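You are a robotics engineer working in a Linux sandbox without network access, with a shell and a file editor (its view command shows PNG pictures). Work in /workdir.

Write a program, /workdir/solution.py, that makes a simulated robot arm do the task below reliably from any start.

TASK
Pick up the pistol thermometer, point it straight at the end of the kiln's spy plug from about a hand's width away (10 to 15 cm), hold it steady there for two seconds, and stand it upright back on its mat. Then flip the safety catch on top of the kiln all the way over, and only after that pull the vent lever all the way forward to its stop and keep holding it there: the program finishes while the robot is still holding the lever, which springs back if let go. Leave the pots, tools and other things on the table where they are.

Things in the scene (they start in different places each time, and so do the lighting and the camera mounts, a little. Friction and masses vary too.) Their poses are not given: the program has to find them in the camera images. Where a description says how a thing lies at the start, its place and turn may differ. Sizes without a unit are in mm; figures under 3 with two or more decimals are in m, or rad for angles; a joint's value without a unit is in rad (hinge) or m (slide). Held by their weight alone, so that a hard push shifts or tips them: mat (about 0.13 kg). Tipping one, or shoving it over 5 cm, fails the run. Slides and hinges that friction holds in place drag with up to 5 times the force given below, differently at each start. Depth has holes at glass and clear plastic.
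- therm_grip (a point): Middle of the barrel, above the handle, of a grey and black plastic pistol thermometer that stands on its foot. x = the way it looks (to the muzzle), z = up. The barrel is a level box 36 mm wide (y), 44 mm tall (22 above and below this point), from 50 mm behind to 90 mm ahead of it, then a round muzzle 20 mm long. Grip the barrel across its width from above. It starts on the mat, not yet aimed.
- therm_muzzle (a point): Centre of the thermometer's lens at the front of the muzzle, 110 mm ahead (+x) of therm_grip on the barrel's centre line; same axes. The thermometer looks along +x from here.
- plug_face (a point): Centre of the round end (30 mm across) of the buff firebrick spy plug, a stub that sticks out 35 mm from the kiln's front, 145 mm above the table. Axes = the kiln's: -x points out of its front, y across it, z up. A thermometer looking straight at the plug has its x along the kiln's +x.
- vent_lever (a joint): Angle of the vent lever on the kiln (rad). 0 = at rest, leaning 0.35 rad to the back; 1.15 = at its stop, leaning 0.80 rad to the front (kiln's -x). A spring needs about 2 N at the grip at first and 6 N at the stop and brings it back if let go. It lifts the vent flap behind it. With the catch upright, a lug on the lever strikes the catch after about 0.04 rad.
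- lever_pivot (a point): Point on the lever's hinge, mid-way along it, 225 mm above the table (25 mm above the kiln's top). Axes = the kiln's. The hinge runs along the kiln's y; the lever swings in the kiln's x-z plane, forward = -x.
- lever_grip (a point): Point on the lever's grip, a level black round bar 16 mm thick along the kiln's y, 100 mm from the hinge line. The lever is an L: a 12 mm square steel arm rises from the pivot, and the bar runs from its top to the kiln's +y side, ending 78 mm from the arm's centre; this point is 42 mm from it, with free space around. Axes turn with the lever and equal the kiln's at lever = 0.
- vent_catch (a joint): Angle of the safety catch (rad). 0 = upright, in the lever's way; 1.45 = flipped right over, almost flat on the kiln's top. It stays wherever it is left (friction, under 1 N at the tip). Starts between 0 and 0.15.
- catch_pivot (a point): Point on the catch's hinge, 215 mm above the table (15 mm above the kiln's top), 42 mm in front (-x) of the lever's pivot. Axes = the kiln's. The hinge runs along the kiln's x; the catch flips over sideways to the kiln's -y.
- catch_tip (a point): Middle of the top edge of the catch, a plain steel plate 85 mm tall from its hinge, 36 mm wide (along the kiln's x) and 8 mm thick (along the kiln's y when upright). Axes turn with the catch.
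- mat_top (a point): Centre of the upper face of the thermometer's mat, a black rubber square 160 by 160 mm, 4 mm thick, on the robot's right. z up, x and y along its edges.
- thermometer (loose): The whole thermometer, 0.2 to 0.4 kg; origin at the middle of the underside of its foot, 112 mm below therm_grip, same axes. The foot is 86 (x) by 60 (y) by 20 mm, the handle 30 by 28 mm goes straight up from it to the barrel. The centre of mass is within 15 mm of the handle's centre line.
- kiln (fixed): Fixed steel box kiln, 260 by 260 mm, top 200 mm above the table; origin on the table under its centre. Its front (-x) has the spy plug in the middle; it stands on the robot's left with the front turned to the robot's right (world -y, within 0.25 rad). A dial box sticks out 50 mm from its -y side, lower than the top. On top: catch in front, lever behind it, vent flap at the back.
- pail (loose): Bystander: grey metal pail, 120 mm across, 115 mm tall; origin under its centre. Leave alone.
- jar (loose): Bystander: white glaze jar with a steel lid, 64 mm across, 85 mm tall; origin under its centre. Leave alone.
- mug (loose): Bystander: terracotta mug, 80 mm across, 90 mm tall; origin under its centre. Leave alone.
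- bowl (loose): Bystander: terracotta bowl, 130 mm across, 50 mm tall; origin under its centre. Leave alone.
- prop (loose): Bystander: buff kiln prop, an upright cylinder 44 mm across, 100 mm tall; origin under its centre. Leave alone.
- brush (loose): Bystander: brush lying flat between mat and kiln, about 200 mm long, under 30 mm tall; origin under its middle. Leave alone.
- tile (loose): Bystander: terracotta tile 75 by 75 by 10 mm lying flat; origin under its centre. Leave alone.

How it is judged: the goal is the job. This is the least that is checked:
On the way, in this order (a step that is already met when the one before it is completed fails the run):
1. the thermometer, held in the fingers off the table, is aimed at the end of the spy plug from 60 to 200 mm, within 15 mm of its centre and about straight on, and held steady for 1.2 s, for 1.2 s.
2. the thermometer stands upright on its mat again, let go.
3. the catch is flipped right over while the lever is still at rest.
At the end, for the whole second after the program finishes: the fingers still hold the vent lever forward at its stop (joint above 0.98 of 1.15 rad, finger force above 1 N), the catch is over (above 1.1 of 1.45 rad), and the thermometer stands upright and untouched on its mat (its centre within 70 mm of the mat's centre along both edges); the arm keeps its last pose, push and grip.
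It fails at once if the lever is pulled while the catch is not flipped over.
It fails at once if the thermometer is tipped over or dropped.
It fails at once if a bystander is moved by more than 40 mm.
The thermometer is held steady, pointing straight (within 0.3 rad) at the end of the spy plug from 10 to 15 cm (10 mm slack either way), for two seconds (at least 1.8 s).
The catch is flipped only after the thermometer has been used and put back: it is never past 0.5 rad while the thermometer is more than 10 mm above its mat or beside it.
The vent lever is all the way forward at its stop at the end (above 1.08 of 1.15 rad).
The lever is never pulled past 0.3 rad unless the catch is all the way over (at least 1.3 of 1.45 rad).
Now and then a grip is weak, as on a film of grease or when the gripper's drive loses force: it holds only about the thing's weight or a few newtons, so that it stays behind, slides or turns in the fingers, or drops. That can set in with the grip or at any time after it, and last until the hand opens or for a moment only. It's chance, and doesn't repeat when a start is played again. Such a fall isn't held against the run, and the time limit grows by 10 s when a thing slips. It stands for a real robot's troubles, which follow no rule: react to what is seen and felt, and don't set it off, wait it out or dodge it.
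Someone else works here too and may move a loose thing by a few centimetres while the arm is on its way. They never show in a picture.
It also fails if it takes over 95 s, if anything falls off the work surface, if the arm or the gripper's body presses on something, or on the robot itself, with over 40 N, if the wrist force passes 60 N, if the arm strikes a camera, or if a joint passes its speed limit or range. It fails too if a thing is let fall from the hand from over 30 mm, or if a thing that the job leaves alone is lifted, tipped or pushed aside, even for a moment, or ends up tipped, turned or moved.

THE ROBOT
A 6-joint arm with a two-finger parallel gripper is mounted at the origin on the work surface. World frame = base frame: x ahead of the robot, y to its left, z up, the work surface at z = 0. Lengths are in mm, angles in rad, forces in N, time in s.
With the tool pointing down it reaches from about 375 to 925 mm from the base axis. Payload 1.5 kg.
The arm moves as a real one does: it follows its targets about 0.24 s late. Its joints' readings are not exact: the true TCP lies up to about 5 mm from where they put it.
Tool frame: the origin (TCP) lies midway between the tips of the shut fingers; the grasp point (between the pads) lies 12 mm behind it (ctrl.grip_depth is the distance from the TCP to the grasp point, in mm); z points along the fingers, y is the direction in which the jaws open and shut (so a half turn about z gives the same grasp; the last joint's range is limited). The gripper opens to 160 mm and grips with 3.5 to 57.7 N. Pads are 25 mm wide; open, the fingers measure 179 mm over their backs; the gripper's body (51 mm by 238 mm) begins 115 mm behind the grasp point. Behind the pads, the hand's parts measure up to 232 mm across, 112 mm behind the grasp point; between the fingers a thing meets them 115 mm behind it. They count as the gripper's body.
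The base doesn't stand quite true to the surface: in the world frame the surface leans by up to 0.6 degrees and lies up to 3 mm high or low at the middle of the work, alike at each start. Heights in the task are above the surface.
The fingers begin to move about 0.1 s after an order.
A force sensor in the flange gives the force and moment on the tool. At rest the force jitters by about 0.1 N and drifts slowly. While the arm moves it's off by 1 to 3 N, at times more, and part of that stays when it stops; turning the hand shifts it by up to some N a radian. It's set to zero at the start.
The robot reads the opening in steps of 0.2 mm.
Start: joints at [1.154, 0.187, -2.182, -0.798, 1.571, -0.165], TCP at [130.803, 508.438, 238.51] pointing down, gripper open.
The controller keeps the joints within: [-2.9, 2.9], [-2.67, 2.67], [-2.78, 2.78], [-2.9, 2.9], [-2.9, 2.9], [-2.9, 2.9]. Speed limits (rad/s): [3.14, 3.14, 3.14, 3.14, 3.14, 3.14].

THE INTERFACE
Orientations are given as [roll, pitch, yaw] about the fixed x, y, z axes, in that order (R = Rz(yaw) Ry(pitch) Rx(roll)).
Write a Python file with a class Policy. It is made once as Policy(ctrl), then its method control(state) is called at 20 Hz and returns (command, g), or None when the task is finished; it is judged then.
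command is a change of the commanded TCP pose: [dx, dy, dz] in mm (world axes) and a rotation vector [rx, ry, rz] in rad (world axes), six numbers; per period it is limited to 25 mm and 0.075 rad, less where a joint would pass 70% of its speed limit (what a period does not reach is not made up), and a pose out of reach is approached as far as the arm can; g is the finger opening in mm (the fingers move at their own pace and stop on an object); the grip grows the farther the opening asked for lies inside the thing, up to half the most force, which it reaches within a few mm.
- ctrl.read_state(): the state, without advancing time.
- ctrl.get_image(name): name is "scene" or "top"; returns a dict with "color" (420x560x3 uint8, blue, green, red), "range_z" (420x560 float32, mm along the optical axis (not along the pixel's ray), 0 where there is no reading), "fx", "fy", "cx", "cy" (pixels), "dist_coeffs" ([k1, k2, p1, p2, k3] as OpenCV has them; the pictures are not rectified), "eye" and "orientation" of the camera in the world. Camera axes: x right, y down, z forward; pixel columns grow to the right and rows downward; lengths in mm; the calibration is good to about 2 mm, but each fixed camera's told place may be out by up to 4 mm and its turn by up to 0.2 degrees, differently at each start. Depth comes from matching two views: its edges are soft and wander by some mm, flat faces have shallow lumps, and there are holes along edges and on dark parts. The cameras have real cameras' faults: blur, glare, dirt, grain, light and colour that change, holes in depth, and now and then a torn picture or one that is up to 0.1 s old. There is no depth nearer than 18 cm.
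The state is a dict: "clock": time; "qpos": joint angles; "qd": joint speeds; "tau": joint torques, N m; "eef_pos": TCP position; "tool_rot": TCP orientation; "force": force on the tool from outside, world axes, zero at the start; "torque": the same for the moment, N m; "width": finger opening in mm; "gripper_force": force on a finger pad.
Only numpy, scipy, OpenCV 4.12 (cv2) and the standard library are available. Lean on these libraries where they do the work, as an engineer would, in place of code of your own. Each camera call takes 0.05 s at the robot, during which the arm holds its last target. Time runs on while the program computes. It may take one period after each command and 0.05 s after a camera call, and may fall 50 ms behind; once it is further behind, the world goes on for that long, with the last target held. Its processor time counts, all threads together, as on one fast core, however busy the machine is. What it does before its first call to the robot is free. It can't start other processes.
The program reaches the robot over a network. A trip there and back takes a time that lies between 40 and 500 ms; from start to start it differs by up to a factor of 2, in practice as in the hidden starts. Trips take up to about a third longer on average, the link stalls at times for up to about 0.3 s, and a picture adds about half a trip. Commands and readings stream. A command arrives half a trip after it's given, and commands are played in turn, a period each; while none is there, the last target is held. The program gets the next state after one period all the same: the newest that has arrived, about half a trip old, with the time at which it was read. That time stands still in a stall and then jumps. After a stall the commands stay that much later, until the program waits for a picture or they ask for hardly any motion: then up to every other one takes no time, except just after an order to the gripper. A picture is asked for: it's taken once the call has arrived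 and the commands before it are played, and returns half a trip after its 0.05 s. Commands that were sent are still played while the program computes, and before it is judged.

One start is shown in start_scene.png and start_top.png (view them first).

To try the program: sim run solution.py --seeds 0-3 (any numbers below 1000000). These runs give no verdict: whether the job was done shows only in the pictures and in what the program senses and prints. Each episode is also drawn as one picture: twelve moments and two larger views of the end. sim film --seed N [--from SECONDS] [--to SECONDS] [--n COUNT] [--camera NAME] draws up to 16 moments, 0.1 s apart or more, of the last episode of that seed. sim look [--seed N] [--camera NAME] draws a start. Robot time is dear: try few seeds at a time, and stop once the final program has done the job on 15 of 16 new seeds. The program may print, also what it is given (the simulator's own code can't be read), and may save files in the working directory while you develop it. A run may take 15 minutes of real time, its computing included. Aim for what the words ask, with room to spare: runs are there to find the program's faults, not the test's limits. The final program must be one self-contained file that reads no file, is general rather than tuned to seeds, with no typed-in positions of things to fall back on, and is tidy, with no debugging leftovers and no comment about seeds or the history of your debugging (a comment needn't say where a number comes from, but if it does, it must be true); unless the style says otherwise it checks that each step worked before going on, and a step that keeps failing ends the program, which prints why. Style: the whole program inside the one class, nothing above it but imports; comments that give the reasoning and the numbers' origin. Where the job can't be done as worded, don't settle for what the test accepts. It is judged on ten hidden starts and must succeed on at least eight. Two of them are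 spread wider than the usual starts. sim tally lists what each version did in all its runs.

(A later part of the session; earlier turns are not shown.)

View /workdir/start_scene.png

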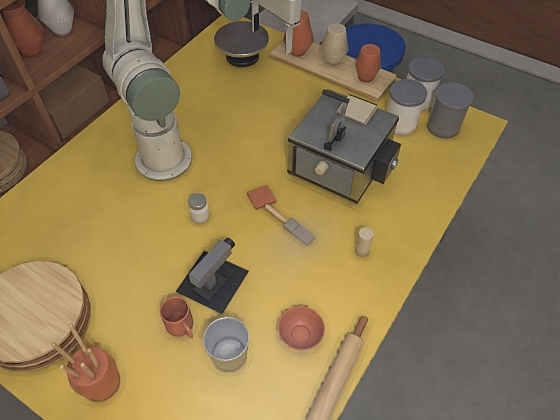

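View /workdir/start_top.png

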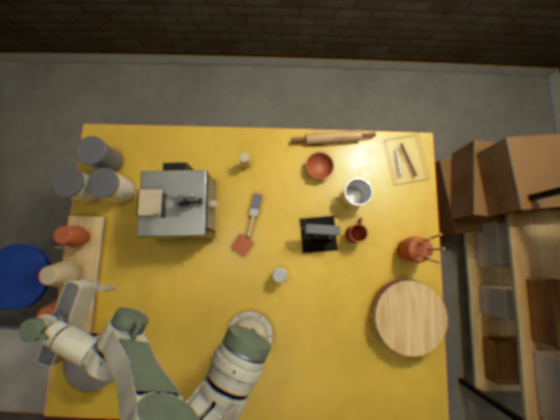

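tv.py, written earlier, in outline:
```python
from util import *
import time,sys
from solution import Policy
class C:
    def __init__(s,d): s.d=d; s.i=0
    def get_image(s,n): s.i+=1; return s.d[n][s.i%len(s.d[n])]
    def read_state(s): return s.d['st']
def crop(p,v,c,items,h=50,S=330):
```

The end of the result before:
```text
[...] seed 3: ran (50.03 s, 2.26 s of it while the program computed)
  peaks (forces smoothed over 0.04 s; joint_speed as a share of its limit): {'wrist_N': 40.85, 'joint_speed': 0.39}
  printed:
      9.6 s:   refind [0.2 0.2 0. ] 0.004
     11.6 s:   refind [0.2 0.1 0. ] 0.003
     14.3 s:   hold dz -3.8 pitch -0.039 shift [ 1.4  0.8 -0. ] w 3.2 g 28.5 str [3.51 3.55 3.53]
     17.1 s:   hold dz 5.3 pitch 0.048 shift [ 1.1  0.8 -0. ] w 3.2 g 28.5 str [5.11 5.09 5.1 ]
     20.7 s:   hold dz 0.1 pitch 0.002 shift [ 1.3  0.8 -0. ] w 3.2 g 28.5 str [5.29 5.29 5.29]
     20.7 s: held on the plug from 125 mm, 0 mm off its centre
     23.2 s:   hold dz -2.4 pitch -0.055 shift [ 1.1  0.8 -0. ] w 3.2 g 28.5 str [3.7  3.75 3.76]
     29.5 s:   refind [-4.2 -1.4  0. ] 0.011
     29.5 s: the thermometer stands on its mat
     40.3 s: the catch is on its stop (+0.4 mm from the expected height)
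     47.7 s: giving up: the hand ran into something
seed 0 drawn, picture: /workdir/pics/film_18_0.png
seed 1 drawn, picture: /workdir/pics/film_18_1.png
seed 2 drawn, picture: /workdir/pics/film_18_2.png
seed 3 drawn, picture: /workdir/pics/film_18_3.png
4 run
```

```bash
cd /workdir; cat > tr.py <<'E'
import pickle,sys,numpy as np
np.set_printoptions(suppress=True,linewidth=200)
S=pickle.load(open(f'data/run{sys.argv[1]}/st','rb')); a,b=map(float,sys.argv[2:4]); n=int(sys.argv[4])
S=[s for s in S if a<=s['clock']<=b]; f=S[0]['force']; t=S[0]['torque']
for s in S[::n]: print('%.2f'%s['clock'],s['eef_pos'].round(1),(s['eef_pos']-s['target']).round(1),'F',(s['force']-f).round(1),(s['torque']-t).round(2),'g',s['g'],'w %.1f gf %.1f'%(s['width'],s['gripper_force']))
E
python3 tr.py 0 11.8 16.2 2; echo;python3 tr.py 1 12 17 2; echo; python3 tr.py 1 56 66 5; echo; python3 tr.py 2 45 50 3
cat > lk.py <<'E'
from tv import *
import glob
from scipy.spatial.transform import RigidTransform as RT
def looks(s): return [pickle.load(open(f,'rb')) for f in sorted(glob.glob(f'data/run{s}/l*'))]
def setup(l):
    p=Policy(C(l)); p.state=l['st']; p.scene_shift=l['shift']; p.target=p._tool()
    for k in('held','kiln','mat'):
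        if l[k] is not None: setattr(p,k,RT.from_matrix(l[k]))
    return p,p._look(l['name'],len(l[l['name']]))
if __name__=='__main__':
  o=[]
  for s in sys.argv[1:]:
    for l in looks(s):
        if not l['fits'] or l['name']=='top': continue
        p,v=setup(l); T=RT.from_matrix(max(l['fits'],key=lambda f:f[1])[0])
        for it in([],[(T,TE,(0,255,0))]):
            im=crop(p,v,T.translation-[0,0,30],it,38,240); cv2.putText(im,'%s %.1f %s'%(s,l['st']['clock'],l['by']),(2,12),0,.45,(255,255,255)); o.append(im)
  sheet(o,8)
E
python3 lk.py 0 1 3
```

View /workdir/a.png

```text
12.12 [ 469.6 -128.9  101.3] [ 0.  -0.1  0. ] F [0. 0. 0.] [0. 0. 0.] g 24 w 109.9 gf 0.0
12.22 [ 469.6 -128.9  101.3] [ 0.  -0.1  0. ] F [-0.5  0.2  0.1] [0. 0. 0.] g 24 w 109.7 gf 0.0
12.32 [ 469.6 -128.9  101.3] [-0. -0.  0.] F [-0.1 -0.1 -0.1] [-0.   -0.    0.01] g 24 w 95.9 gf 0.0
12.42 [ 469.6 -128.9  101.3] [-0. -0.  0.] F [-0.4 -0.1 -0.2] [-0.01 -0.01  0.  ] g 24 w 76.4 gf 0.0
12.52 [ 469.6 -128.9  101.3] [-0. -0.  0.] F [ 0.  -0.1 -0.2] [-0.   -0.    0.01] g 24 w 56.2 gf 0.0
12.62 [ 470.3 -129.1  101.8] [ 0.7 -0.3  0.5] F [ 1.6 -2.3 -1.3] [-0.26 -0.85 -0.03] g 24 w 36.4 gf 25.8
12.72 [ 470.  -129.2  101.6] [ 0.4 -0.4  0.3] F [ 0.2 -0.6  0.4] [-0.17 -0.17  0.  ] g 24 w 36.1 gf 28.4
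13.16 [ 470.  -129.2  101.6] [ 0.4 -0.4 -2. ] F [ 0.6 -1.1  1. ] [-0.2  -0.25  0.  ] g 24 w 36.1 gf 28.4
13.26 [ 470.  -129.2  101.6] [ 0.3 -0.4 -7.2] F [ 1.1 -1.1  1.3] [-0.23 -0.29 -0.01] g 24 w 36.1 gf 28.4
13.36 [ 469.7 -129.1  101.6] [  0.   -0.2 -12.3] F [ 1.7 -1.1  0.5] [-0.28 -0.52 -0.02] g 24 w 36.1 gf 28.5
13.46 [ 466.9 -127.6  101.8] [ -2.8   1.3 -14.5] F [-1.4  0.6 -3.6] [0.02 0.11 0.02] g 24 w 36.1 gf 28.4
13.56 [ 467.4 -127.9  106.5] [-2.3  1.  -9.8] F [-0.8 -0.2 -2.8] [-0.02  0.03  0.01] g 24 w 36.1 gf 28.4
13.66 [ 469.2 -128.8  112.1] [-0.5  0.1 -4.2] F [-0.2 -0.6 -2.2] [-0.04  0.    0.01] g 24 w 36.1 gf 28.4
13.76 [ 469.7 -129.   114.9] [-0.  -0.1 -1.4] F [-0.2 -0.1 -2.5] [-0.03  0.01  0.01] g 24 w 36.1 gf 28.4
13.86 [ 469.4 -128.8  115.5] [-0.3  0.1 -0.8] F [-0.6 -0.2 -2.7] [-0.01  0.02  0.02] g 24 w 36.1 gf 28.4
13.96 [ 469.3 -128.8  115.6] [-0.4  0.1 -2. ] F [-1.   0.1 -2.1] [-0.01  0.02  0.  ] g 24 w 36.1 gf 28.4
14.52 [ 469.7 -129.1  116.4] [-0.  -0.  -9.8] F [-1.3 -0.3 -1. ] [-0.02  0.19  0.03] g 24 w 35.9 gf 17.9
14.62 [ 469.6 -128.9  116.5] [ -0.1   0.3 -19.9] F [-0.4 -0.6 -1.8] [-0.05 -0.01  0.01] g 24 w 35.9 gf 17.9
14.72 [ 469.3 -129.   119. ] [ -0.4   0.3 -22.4] F [-0.1 -0.9 -2.2] [-0.11 -0.18 -0.02] g 24 w 35.9 gf 17.9
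14.82 [ 469.4 -129.   125.8] [ -1.8  -4.9 -15.6] F [-0.9 -0.3 -1.7] [-0.03  0.01 -0.  ] g 24 w 35.9 gf 17.9
14.92 [ 470.3 -129.   134.2] [ -4.2 -16.2  -7.3] F [-0.5 -0.4 -1.5] [0.07 0.08 0.01] g 24 w 35.9 gf 17.9
15.02 [ 471.2 -128.5  139.5] [ -6.5 -27.1  -2.2] F [-1.2 -1.4 -0.9] [-0.06  0.07 -0.  ] g 24 w 34.9 gf 17.8
15.12 [ 473.5 -123.5  141.9] [ -4.2 -22.1   0.2] F [-0.2 -0.5  2.9] [ 0.03  0.05 -0.  ] g 90 w 26.0 gf 1.0
15.22 [ 475.2 -114.   141.8] [ -2.5 -12.6   0.1] F [ 0.1 -0.   3. ] [0.07 0.03 0.  ] g 90 w 24.6 gf 1.2
15.32 [ 476.8 -106.4  142. ] [-0.9 -5.   0.3] F [-0.3 -0.   3.6] [ 0.03  0.   -0.01] g 90 w 38.3 gf 1.6
15.42 [ 477.6 -103.6  142.2] [-0.1 -2.2  0.5] F [-1.1 -1.1  3.9] [-0.17 -0.03 -0.02] g 90 w 57.8 gf 1.7
15.52 [ 477.6 -102.3  141.8] [-0.1 -1.   0.1] F [-0.7 -1.5  2.8] [-0.17 -0.06 -0.02] g 90 w 78.1 gf 1.1
15.62 [ 477.3 -101.9  141.5] [-0.3 -0.5 -0.2] F [ 0.3 -1.3  2.2] [-0.12 -0.04 -0.03] g 90 w 88.4 gf 0.7
15.72 [ 477.2 -101.6  141.3] [-0.4 -0.3 -0.4] F [ 0.5 -0.9  1.1] [-0.04 -0.03 -0.01] g 90 w 89.9 gf 0.2
15.82 [ 477.1 -101.2  141.1] [-0.6  0.2 -3.8] F [ 0.  -0.7  0.5] [ 0.06 -0.02  0.01] g 90 w 89.9 gf 0.0
15.92 [ 477.1 -101.1  141.1] [ -0.7   0.2 -12.3] F [-0.1 -0.4  0.3] [ 0.07 -0.03  0.01] g 90 w 89.9 gf 0.0
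16.02 [ 476.8 -101.1  141.2] [ -1.1   0.3 -24.2] F [ 0.1 -0.3 -0.1] [ 0.08 -0.04  0.01] g 90 w 89.9 gf 0.0
16.12 [ 476.4 -100.9  144.5] [ -1.5   0.4 -34.7] F [ 0.2 -0.2 -0.3] [ 0.08 -0.03  0.01] g 90 w 89.9 gf 0.0

12.41 [ 435.2 -162.9  101.6] [-0.  -0.1  0. ] F [0. 0. 0.] [0. 0. 0.] g 24 w 109.9 gf 0.0
12.51 [ 435.2 -162.9  101.6] [-0.  -0.1  0. ] F [ 0.3  0.  -0.1] [-0.    0.02 -0.01] g 24 w 109.9 gf 0.0
12.61 [ 435.1 -162.9  101.6] [-0.  -0.1 -0. ] F [ 0.2  0.2 -0. ] [-0.    0.02 -0.01] g 24 w 101.7 gf 0.0
12.71 [ 435.1 -162.9  101.6] [-0.  -0.1 -0. ] F [ 0.5 -0.1  0.3] [-0.    0.01  0.01] g 24 w 83.1 gf 0.0
12.81 [ 435.1 -162.9  101.6] [-0.  -0.1 -0. ] F [ 0.2  0.3 -0. ] [-0.01  0.01 -0.01] g 24 w 62.9 gf 0.0
12.91 [ 435.1 -162.9  101.6] [-0.  -0.1 -0. ] F [ 0.1  0.1 -0.3] [0.   0.   0.01] g 24 w 42.7 gf 0.0
13.01 [ 435.4 -162.8  101.6] [0.2 0.  0.1] F [ 0.9 -0.3 -0.7] [-0.04 -0.21 -0.  ] g 24 w 35.9 gf 28.7
13.11 [ 435.4 -162.8  101.6] [ 0.2  0.  -0.6] F [ 1.   0.  -0.8] [-0.05 -0.21  0.  ] g 24 w 35.9 gf 28.7
13.71 [ 435.4 -162.8  101.6] [ 0.2  0.  -4.7] F [ 1.1 -0.2 -0.8] [-0.05 -0.2  -0.  ] g 24 w 35.9 gf 28.7
13.81 [ 435.4 -162.8  101.6] [  0.1   0.  -10.2] F [ 1.  -0.1 -1. ] [-0.05 -0.21  0.  ] g 24 w 35.9 gf 28.7
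13.91 [ 434.8 -162.6  101.6] [ -0.5   0.2 -14.3] F [ 1.3 -0.6 -3.4] [-0.08 -0.15 -0.  ] g 24 w 35.9 gf 28.7
14.01 [ 432.8 -161.3  102.9] [ -2.4   1.5 -13.6] F [ 0.2  0.6 -4.9] [0.05 0.05 0.01] g 24 w 35.9 gf 28.7
14.11 [ 433.8 -162.   108.2] [-1.5  0.8 -8.4] F [ 0.2  0.1 -3.7] [-0.01  0.01 -0.01] g 24 w 35.9 gf 28.7
14.21 [ 435.2 -162.8  113.3] [-0.1 -0.  -3.3] F [ 0.3  0.4 -3.1] [-0.02 -0.01  0.  ] g 24 w 35.9 gf 28.7
14.31 [ 435.5 -163.   115.6] [ 0.2 -0.2 -1. ] F [-0.2 -0.1 -3.3] [-0.05  0.01 -0.09] g 24 w 35.9 gf 27.4
15.00 [ 435.3 -162.8  116.5] [ 0.  -0.  -2.5] F [ 0.7 -0.  -2.9] [-0.08 -0.24 -0.03] g 24 w 35.9 gf 26.7
15.10 [ 435.3 -162.8  116.6] [ 0.   0.  -3.4] F [ 0.7 -0.5 -2.6] [-0.08 -0.22 -0.02] g 24 w 35.9 gf 26.7
15.20 [ 435.2 -162.6  116.6] [-0.1  0.2 -3.3] F [ 0.9 -0.1 -3.5] [-0.04 -0.22 -0.03] g 24 w 35.9 gf 26.7
15.30 [ 434.8 -162.4  117.7] [-0.5  0.4 -2.2] F [-0.2  0.6 -3.5] [-0.01 -0.08 -0.01] g 24 w 35.9 gf 26.7
15.40 [ 434.9 -162.7  119. ] [-0.4  0.1 -0.9] F [ 0.1  0.3 -3. ] [-0.03  0.11  0.  ] g 24 w 35.9 gf 26.7
15.50 [ 435.  -162.7  119.5] [-0.3  0.1 -0. ] F [-0.1 -0.2 -3.2] [-0.04  0.14  0.01] g 24 w 35.9 gf 26.7
15.60 [ 435.  -162.7  119.7] [-0.3  0.1  0.5] F [-0.4 -0.2 -3.1] [-0.03  0.16  0.01] g 24 w 35.9 gf 26.7
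15.70 [ 435.  -162.8  119.7] [-0.3  0.   0.9] F [-0.5 -0.4 -3.1] [-0.02  0.22  0.02] g 24 w 35.9 gf 26.7
15.80 [ 435.  -162.8  119.7] [-0.3  0.   1.3] F [-0.4 -0.  -3.1] [-0.05  0.22  0.01] g 24 w 35.9 gf 26.7
15.90 [ 435.1 -163.   119.7] [-0.2 -0.2  1.7] F [-1.3 -0.1 -1.7] [-0.07  0.44  0.02] g 24 w 35.9 gf 26.7
16.00 [ 435.3 -163.5  119.5] [ 0.  -0.7  1.9] F [-3.  -0.6  1.2] [-0.12  0.87  0.  ] g 24 w 35.9 gf 26.7
16.10 [ 435.4 -163.5  119.1] [ 0.1 -0.7 -0.3] F [-3.3 -0.1  2.4] [-0.03  1.04  0.  ] g 90 w 35.9 gf 26.7
16.20 [ 435.5 -163.4  118.6] [ 0.2 -0.6 -0.8] F [-4.1  0.1  2.2] [-0.03  1.1   0.  ] g 90 w 35.9 gf 26.7
16.30 [ 436.1 -162.7  118.5] [ 0.8  0.1 -0.9] F [-0.6  1.5 -0.7] [-0.02  0.17  0.  ] g 90 w 37.4 gf 0.5
16.40 [ 436.5 -162.6  119.1] [ 1.2  0.2 -0.3] F [-0.1 -0.3 -0.3] [-0.01  0.04  0.  ] g 90 w 53.0 gf 0.0
16.50 [ 436.1 -162.6  119.3] [ 0.8  0.2 -0.1] F [-0.2  0.  -0.3] [0.01 0.03 0.  ] g 90 w 72.8 gf 0.0
16.60 [ 435.9 -162.6  119.4] [0.6 0.2 0. ] F [-0.1  0.4 -0.5] [0.01 0.02 0.  ] g 90 w 87.5 gf 0.0
16.70 [ 435.8 -162.7  119.5] [0.5 0.1 0.1] F [-0.6  0.4 -0.2] [ 0.01  0.02 -0.  ] g 90 w 89.7 gf 0.0
16.80 [ 435.7 -162.8  119.5] [ 0.4  0.  -0.7] F [-0.2  0.2 -0.4] [-0.    0.02 -0.01] g 90 w 89.9 gf 0.0
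16.90 [ 435.5 -162.7  119.4] [ 0.2  0.1 -6.9] F [ 0.1  0.4 -0.3] [ 0.    0.02 -0.01] g 90 w 89.9 gf 0.0
17.00 [ 435.4 -162.7  119.4] [ -0.    0.1 -17.4] F [-0.1  0.5 -0. ] [-0.    0.02 -0.01] g 90 w 89.9 gf 0.0

56.02 [528.6 312.5 364.9] [-0.8 -0.3  1.4] F [0. 0. 0.] [0. 0. 0.] g 60 w 60.0 gf 0.0
56.27 [529.5 312.8 364.2] [ 0.2 -0.2  1.4] F [-0.5  0.6  0.1] [0.02 0.01 0.01] g 60 w 60.0 gf 0.0
56.52 [529.6 312.9 363.6] [ 1.9 -6.6 19.1] F [-0.   0.3  0.3] [ 0.02  0.02 -0.  ] g 60 w 60.0 gf 0.0
56.77 [529.2 316.  353. ] [  3.8 -12.6  33.9] F [0.  0.3 0.8] [ 0.02  0.   -0.  ] g 60 w 60.0 gf 0.0
57.02 [526.3 324.5 328.6] [ 1.8 -7.4 19.1] F [-0.2  0.6  0.1] [0.02 0.01 0.01] g 60 w 60.0 gf 0.0
57.27 [524.5 330.4 312. ] [-0.1 -1.4  2.4] F [-0.2  0.8 -0.6] [0.01 0.   0.01] g 60 w 60.0 gf 0.0
57.52 [524.9 331.7 310.5] [ 0.4 -0.1  1. ] F [-0.4  0.8  0.3] [0.01 0.01 0.01] g 60 w 60.0 gf 0.0
57.77 [524.7 331.8 309.9] [ 0.1 -0.   0.3] F [0.1 0.9 0.2] [ 0.01  0.   -0.  ] g 6 w 60.0 gf 0.0
58.02 [524.6 331.9 309.6] [0.  0.  0.1] F [0.3 0.5 0.4] [ 0.02 -0.    0.01] g 6 w 23.1 gf 0.0
58.27 [524.2 333.3 310.3] [-0.4  1.8  0.6] F [-1.6  3.1  1.9] [ 0.81  0.44 -0.14] g 6 w 15.7 gf 28.8
58.52 [524.2 333.2 310.3] [-1.4  5.8 -0.6] F [-1.8  4.3  2.7] [ 1.07  0.53 -0.13] g 6 w 15.7 gf 28.8
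58.77 [524.5 332.  310.7] [-3.  12.5 -2. ] F [-0.6  6.8  2.6] [ 1.81  0.5  -0.31] g 6 w 15.7 gf 28.8
59.02 [525.5 327.  312.6] [-4.4 18.3 -1.5] F [-0.8  8.9  3.3] [ 2.43  0.52 -0.35] g 6 w 15.7 gf 28.9
59.27 [527.5 318.8 315.1] [-5.5 22.9  1.1] F [-5.3  9.   7.6] [2.77 1.52 0.04] g 6 w 15.7 gf 28.8
59.52 [529.9 308.7 317.3] [-6.2 26.3  5.1] F [-11.5   7.2  14.7] [3.19 3.21 0.78] g 6 w 15.7 gf 28.8
59.77 [533.3 296.2 317.9] [-5.9 26.8  9.5] F [-19.3   4.   21.5] [3.03 4.9  1.4 ] g 6 w 15.7 gf 29.0
60.02 [537.1 280.8 314.8] [-4.7 22.9 11.5] F [-22.   -1.6  25.5] [2.24 5.64 1.68] g 6 w 15.7 gf 29.1
60.27 [540.2 266.3 309.3] [-3.7 17.4 11.4] F [-16.   -1.2  18.9] [1.69 4.11 1.12] g 6 w 15.7 gf 29.0
60.52 [542.6 255.1 303.1] [-2.6 12.2  9.6] F [-12.7  -1.1  15.6] [1.47 3.29 0.83] g 6 w 15.7 gf 28.9
60.77 [544.2 247.5 297.7] [-1.6  7.2  6.3] F [-10.9   0.3  13.2] [1.45 2.78 0.63] g 6 w 15.7 gf 28.9
61.02 [545.1 243.3 294.2] [-0.7  3.1  2.9] F [-9.5  1.2 12.5] [1.47 2.53 0.54] g 6 w 15.7 gf 28.9
61.27 [545.3 242.3 293.4] [-0.7  3.2  3. ] F [-9.3  0.9 12.3] [1.53 2.57 0.55] g 6 w 15.7 gf 28.9
61.52 [545.5 241.5 292.7] [-0.9  3.6  3.3] F [-8.9  1.  11.5] [1.54 2.38 0.46] g 6 w 15.7 gf 28.9
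61.77 [545.7 240.4 291.7] [-0.9  3.6  3.3] F [-8.3  1.5 10.5] [1.49 2.36 0.47] g 6 w 15.7 gf 28.9
62.02 [546.  239.4 290.7] [-0.9  3.6  3.3] F [-8.8  1.  10.9] [1.54 2.36 0.48] g 6 w 15.7 gf 28.9
62.27 [546.2 238.3 289.6] [-0.8  3.5  3.3] F [-8.9  1.  12.1] [1.5  2.42 0.5 ] g 6 w 15.7 gf 28.9
62.52 [546.5 237.2 288.6] [-0.8  3.5  3.3] F [-7.9  0.8 10.9] [1.56 2.34 0.48] g 6 w 15.7 gf 28.9
62.77 [546.7 236.2 287.5] [-0.8  3.5  3.3] F [-7.7  1.  10.6] [1.53 2.26 0.42] g 6 w 15.7 gf 28.9
63.02 [546.9 235.2 286.5] [-0.8  3.5  3.3] F [-8.   1.4 10.4] [1.58 2.27 0.46] g 6 w 15.7 gf 28.9
63.27 [547.2 234.2 285.4] [-0.8  3.5  3.2] F [-7.7  1.3 10.5] [1.56 2.23 0.42] g 6 w 15.7 gf 28.9
63.52 [547.4 233.2 284.3] [-0.8  3.5  3.3] F [-7.8  0.9 10.7] [1.55 2.27 0.45] g 6 w 15.7 gf 28.9
63.77 [547.6 232.2 283.2] [-0.8  3.5  3.3] F [-7.6  1.5 10.2] [1.55 2.13 0.38] g 6 w 15.7 gf 28.9
64.02 [547.9 231.2 282.1] [-0.8  3.4  3.3] F [-7.4  2.1 10.3] [1.55 2.14 0.39] g 6 w 15.7 gf 28.9
64.27 [548.  231.1 281.8] [-0.8  4.2  4.2] F [-13.4   0.7  16.8] [1.96 3.53 0.93] g 6 w 15.7 gf 28.9
64.52 [548.1 231.  281.6] [-0.8  4.6  4.6] F [-18.1   0.1  22.4] [2.23 4.66 1.38] g 6 w 15.7 gf 28.9
64.77 [548.2 230.9 281.4] [-0.7  4.5  4.5] F [-22.5  -0.9  27.1] [2.48 5.66 1.8 ] g 6 w 15.7 gf 28.9
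65.02 [548.3 230.9 281.4] [-0.7  4.5  4.4] F [-22.8  -1.1  27.6] [2.53 5.82 1.85] g 6 w 15.7 gf 28.9
65.27 [548.3 230.9 281.4] [-0.7  4.5  4.4] F [-22.8  -1.   27.9] [2.53 5.84 1.86] g 6 w 15.7 gf 28.9

45.02 [496.1 275.2 364.3] [-0.1 -0.9  3.2] F [0. 0. 0.] [0. 0. 0.] g 60 w 60.0 gf 0.0
45.17 [496.2 275.3 364. ] [-0.8 -4.9 14.3] F [ 0.7 -0.3 -0. ] [-0.01  0.01  0.  ] g 60 w 60.0 gf 0.0
45.32 [497.2 275.7 361.8] [ -0.8 -10.1  27.8] F [ 0.7 -0.2  0.4] [-0.01 -0.   -0.  ] g 60 w 60.0 gf 0.0
45.47 [497.6 279.1 351.9] [ -1.5 -11.9  32.7] F [ 0.2 -0.  -0.4] [-0.01  0.01 -0.  ] g 60 w 60.0 gf 0.0
45.62 [498.2 284.1 337.4] [ -1.4 -10.   27. ] F [ 0.6 -0.9  0. ] [-0.01  0.01  0.01] g 60 w 60.0 gf 0.0
45.77 [498.8 289.  322.7] [-0.8 -5.3 12.9] F [ 0.7  0.1 -0.8] [-0.01  0.    0.01] g 60 w 60.0 gf 0.0
45.92 [499.  292.3 312.7] [-0.6 -2.   3. ] F [ 0.6 -0.1 -1.4] [-0.01  0.    0.01] g 60 w 60.0 gf 0.0
46.07 [499.8 293.8 311. ] [ 0.1 -0.5  1.3] F [ 0.8 -0.7 -0.1] [0.   0.01 0.02] g 60 w 60.0 gf 0.0
46.22 [499.9 294.2 310.7] [ 0.3 -0.1  1. ] F [ 0.9 -0.4 -0.2] [ 0.   -0.    0.02] g 60 w 60.0 gf 0.0
46.37 [499.8 294.3 310.3] [ 0.1 -0.1  0.5] F [ 1.2 -0.5 -0.5] [0.   0.01 0.02] g 6 w 60.0 gf 0.0
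46.52 [499.7 294.3 310. ] [ 0.1 -0.   0.3] F [ 0.8 -0.3 -0.5] [-0.01  0.01  0.02] g 6 w 56.6 gf 0.0
46.67 [499.7 294.3 309.9] [0.  0.  0.1] F [ 0.8 -0.3 -0.3] [ 0.01 -0.    0.01] g 6 w 29.6 gf 0.0
46.82 [499.7 294.3 309.7] [ 0.  -0.1  0. ] F [ 0.5 -0.5 -0.1] [-0.06  0.14 -0.07] g 6 w 15.4 gf 28.8
46.97 [499.7 294.3 309.7] [ 0.1  0.3 -0.1] F [ 0.3 -0.7  0.2] [-0.04  0.18 -0.05] g 6 w 15.4 gf 28.8
47.12 [499.7 294.3 309.7] [ 0.5  2.3 -0.7] F [ 0.3 -0.6  0.3] [-0.05  0.2  -0.05] g 6 w 15.4 gf 28.8
47.27 [499.6 294.3 309.7] [ 1.2  5.7 -1.7] F [ 1.1 -0.7  0.2] [ 0.01  0.02 -0.14] g 6 w 15.4 gf 28.8
47.42 [499.3 293.2 310.2] [ 1.9  9.4 -2.4] F [ 6.7  2.7 -4. ] [ 0.49 -1.09 -0.6 ] g 6 w 15.4 gf 28.9
47.57 [498.7 290.5 311.2] [ 2.5 12.6 -2.4] F [ 8.5  4.7 -5.9] [ 0.87 -1.55 -0.78] g 6 w 15.4 gf 28.9
47.72 [497.9 286.6 312.7] [ 3.1 15.5 -1.7] F [ 8.3  4.8 -4.9] [ 1.04 -1.49 -0.76] g 6 w 15.4 gf 28.9
47.87 [496.8 281.6 314.3] [ 3.6 18.  -0.3] F [ 7.6  5.9 -4.4] [ 1.22 -1.43 -0.74] g 6 w 15.4 gf 28.9
48.02 [495.6 275.7 315.8] [ 4.1 20.2  1.6] F [ 7.7  5.5 -2.8] [ 1.47 -1.34 -0.68] g 6 w 15.4 gf 28.9
48.17 [494.3 269.3 317.1] [ 4.5 22.   4. ] F [ 6.4  6.4 -0.8] [ 1.76 -1.13 -0.59] g 6 w 15.4 gf 28.9
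48.32 [492.9 262.5 318. ] [ 4.8 23.3  6.7] F [5.  7.5 1.2] [ 2.13 -0.89 -0.47] g 6 w 15.4 gf 28.9
48.47 [491.6 255.7 318.4] [ 5.1 24.1  9.6] F [2.8 7.7 5. ] [ 2.54 -0.4  -0.23] g 6 w 15.7 gf 28.8
48.62 [490.2 249.  318.3] [ 5.2 24.6 12.5] F [-0.3  8.   9. ] [3.03 0.21 0.1 ] g 6 w 15.7 gf 28.8
48.77 [489.  242.8 317.8] [ 5.4 24.8 15.2] F [-4.6  7.9 15. ] [3.6  1.06 0.53] g 6 w 15.7 gf 28.8
48.92 [487.8 236.2 316.3] [ 5.4 23.6 16.9] F [-10.2   5.8  22.1] [3.77 2.18 0.93] g 6 w 15.7 gf 28.9
49.07 [486.6 229.7 313.8] [ 5.  21.5 17.3] F [-15.7   3.5  27. ] [3.72 3.22 1.35] g 6 w 15.7 gf 29.0
```

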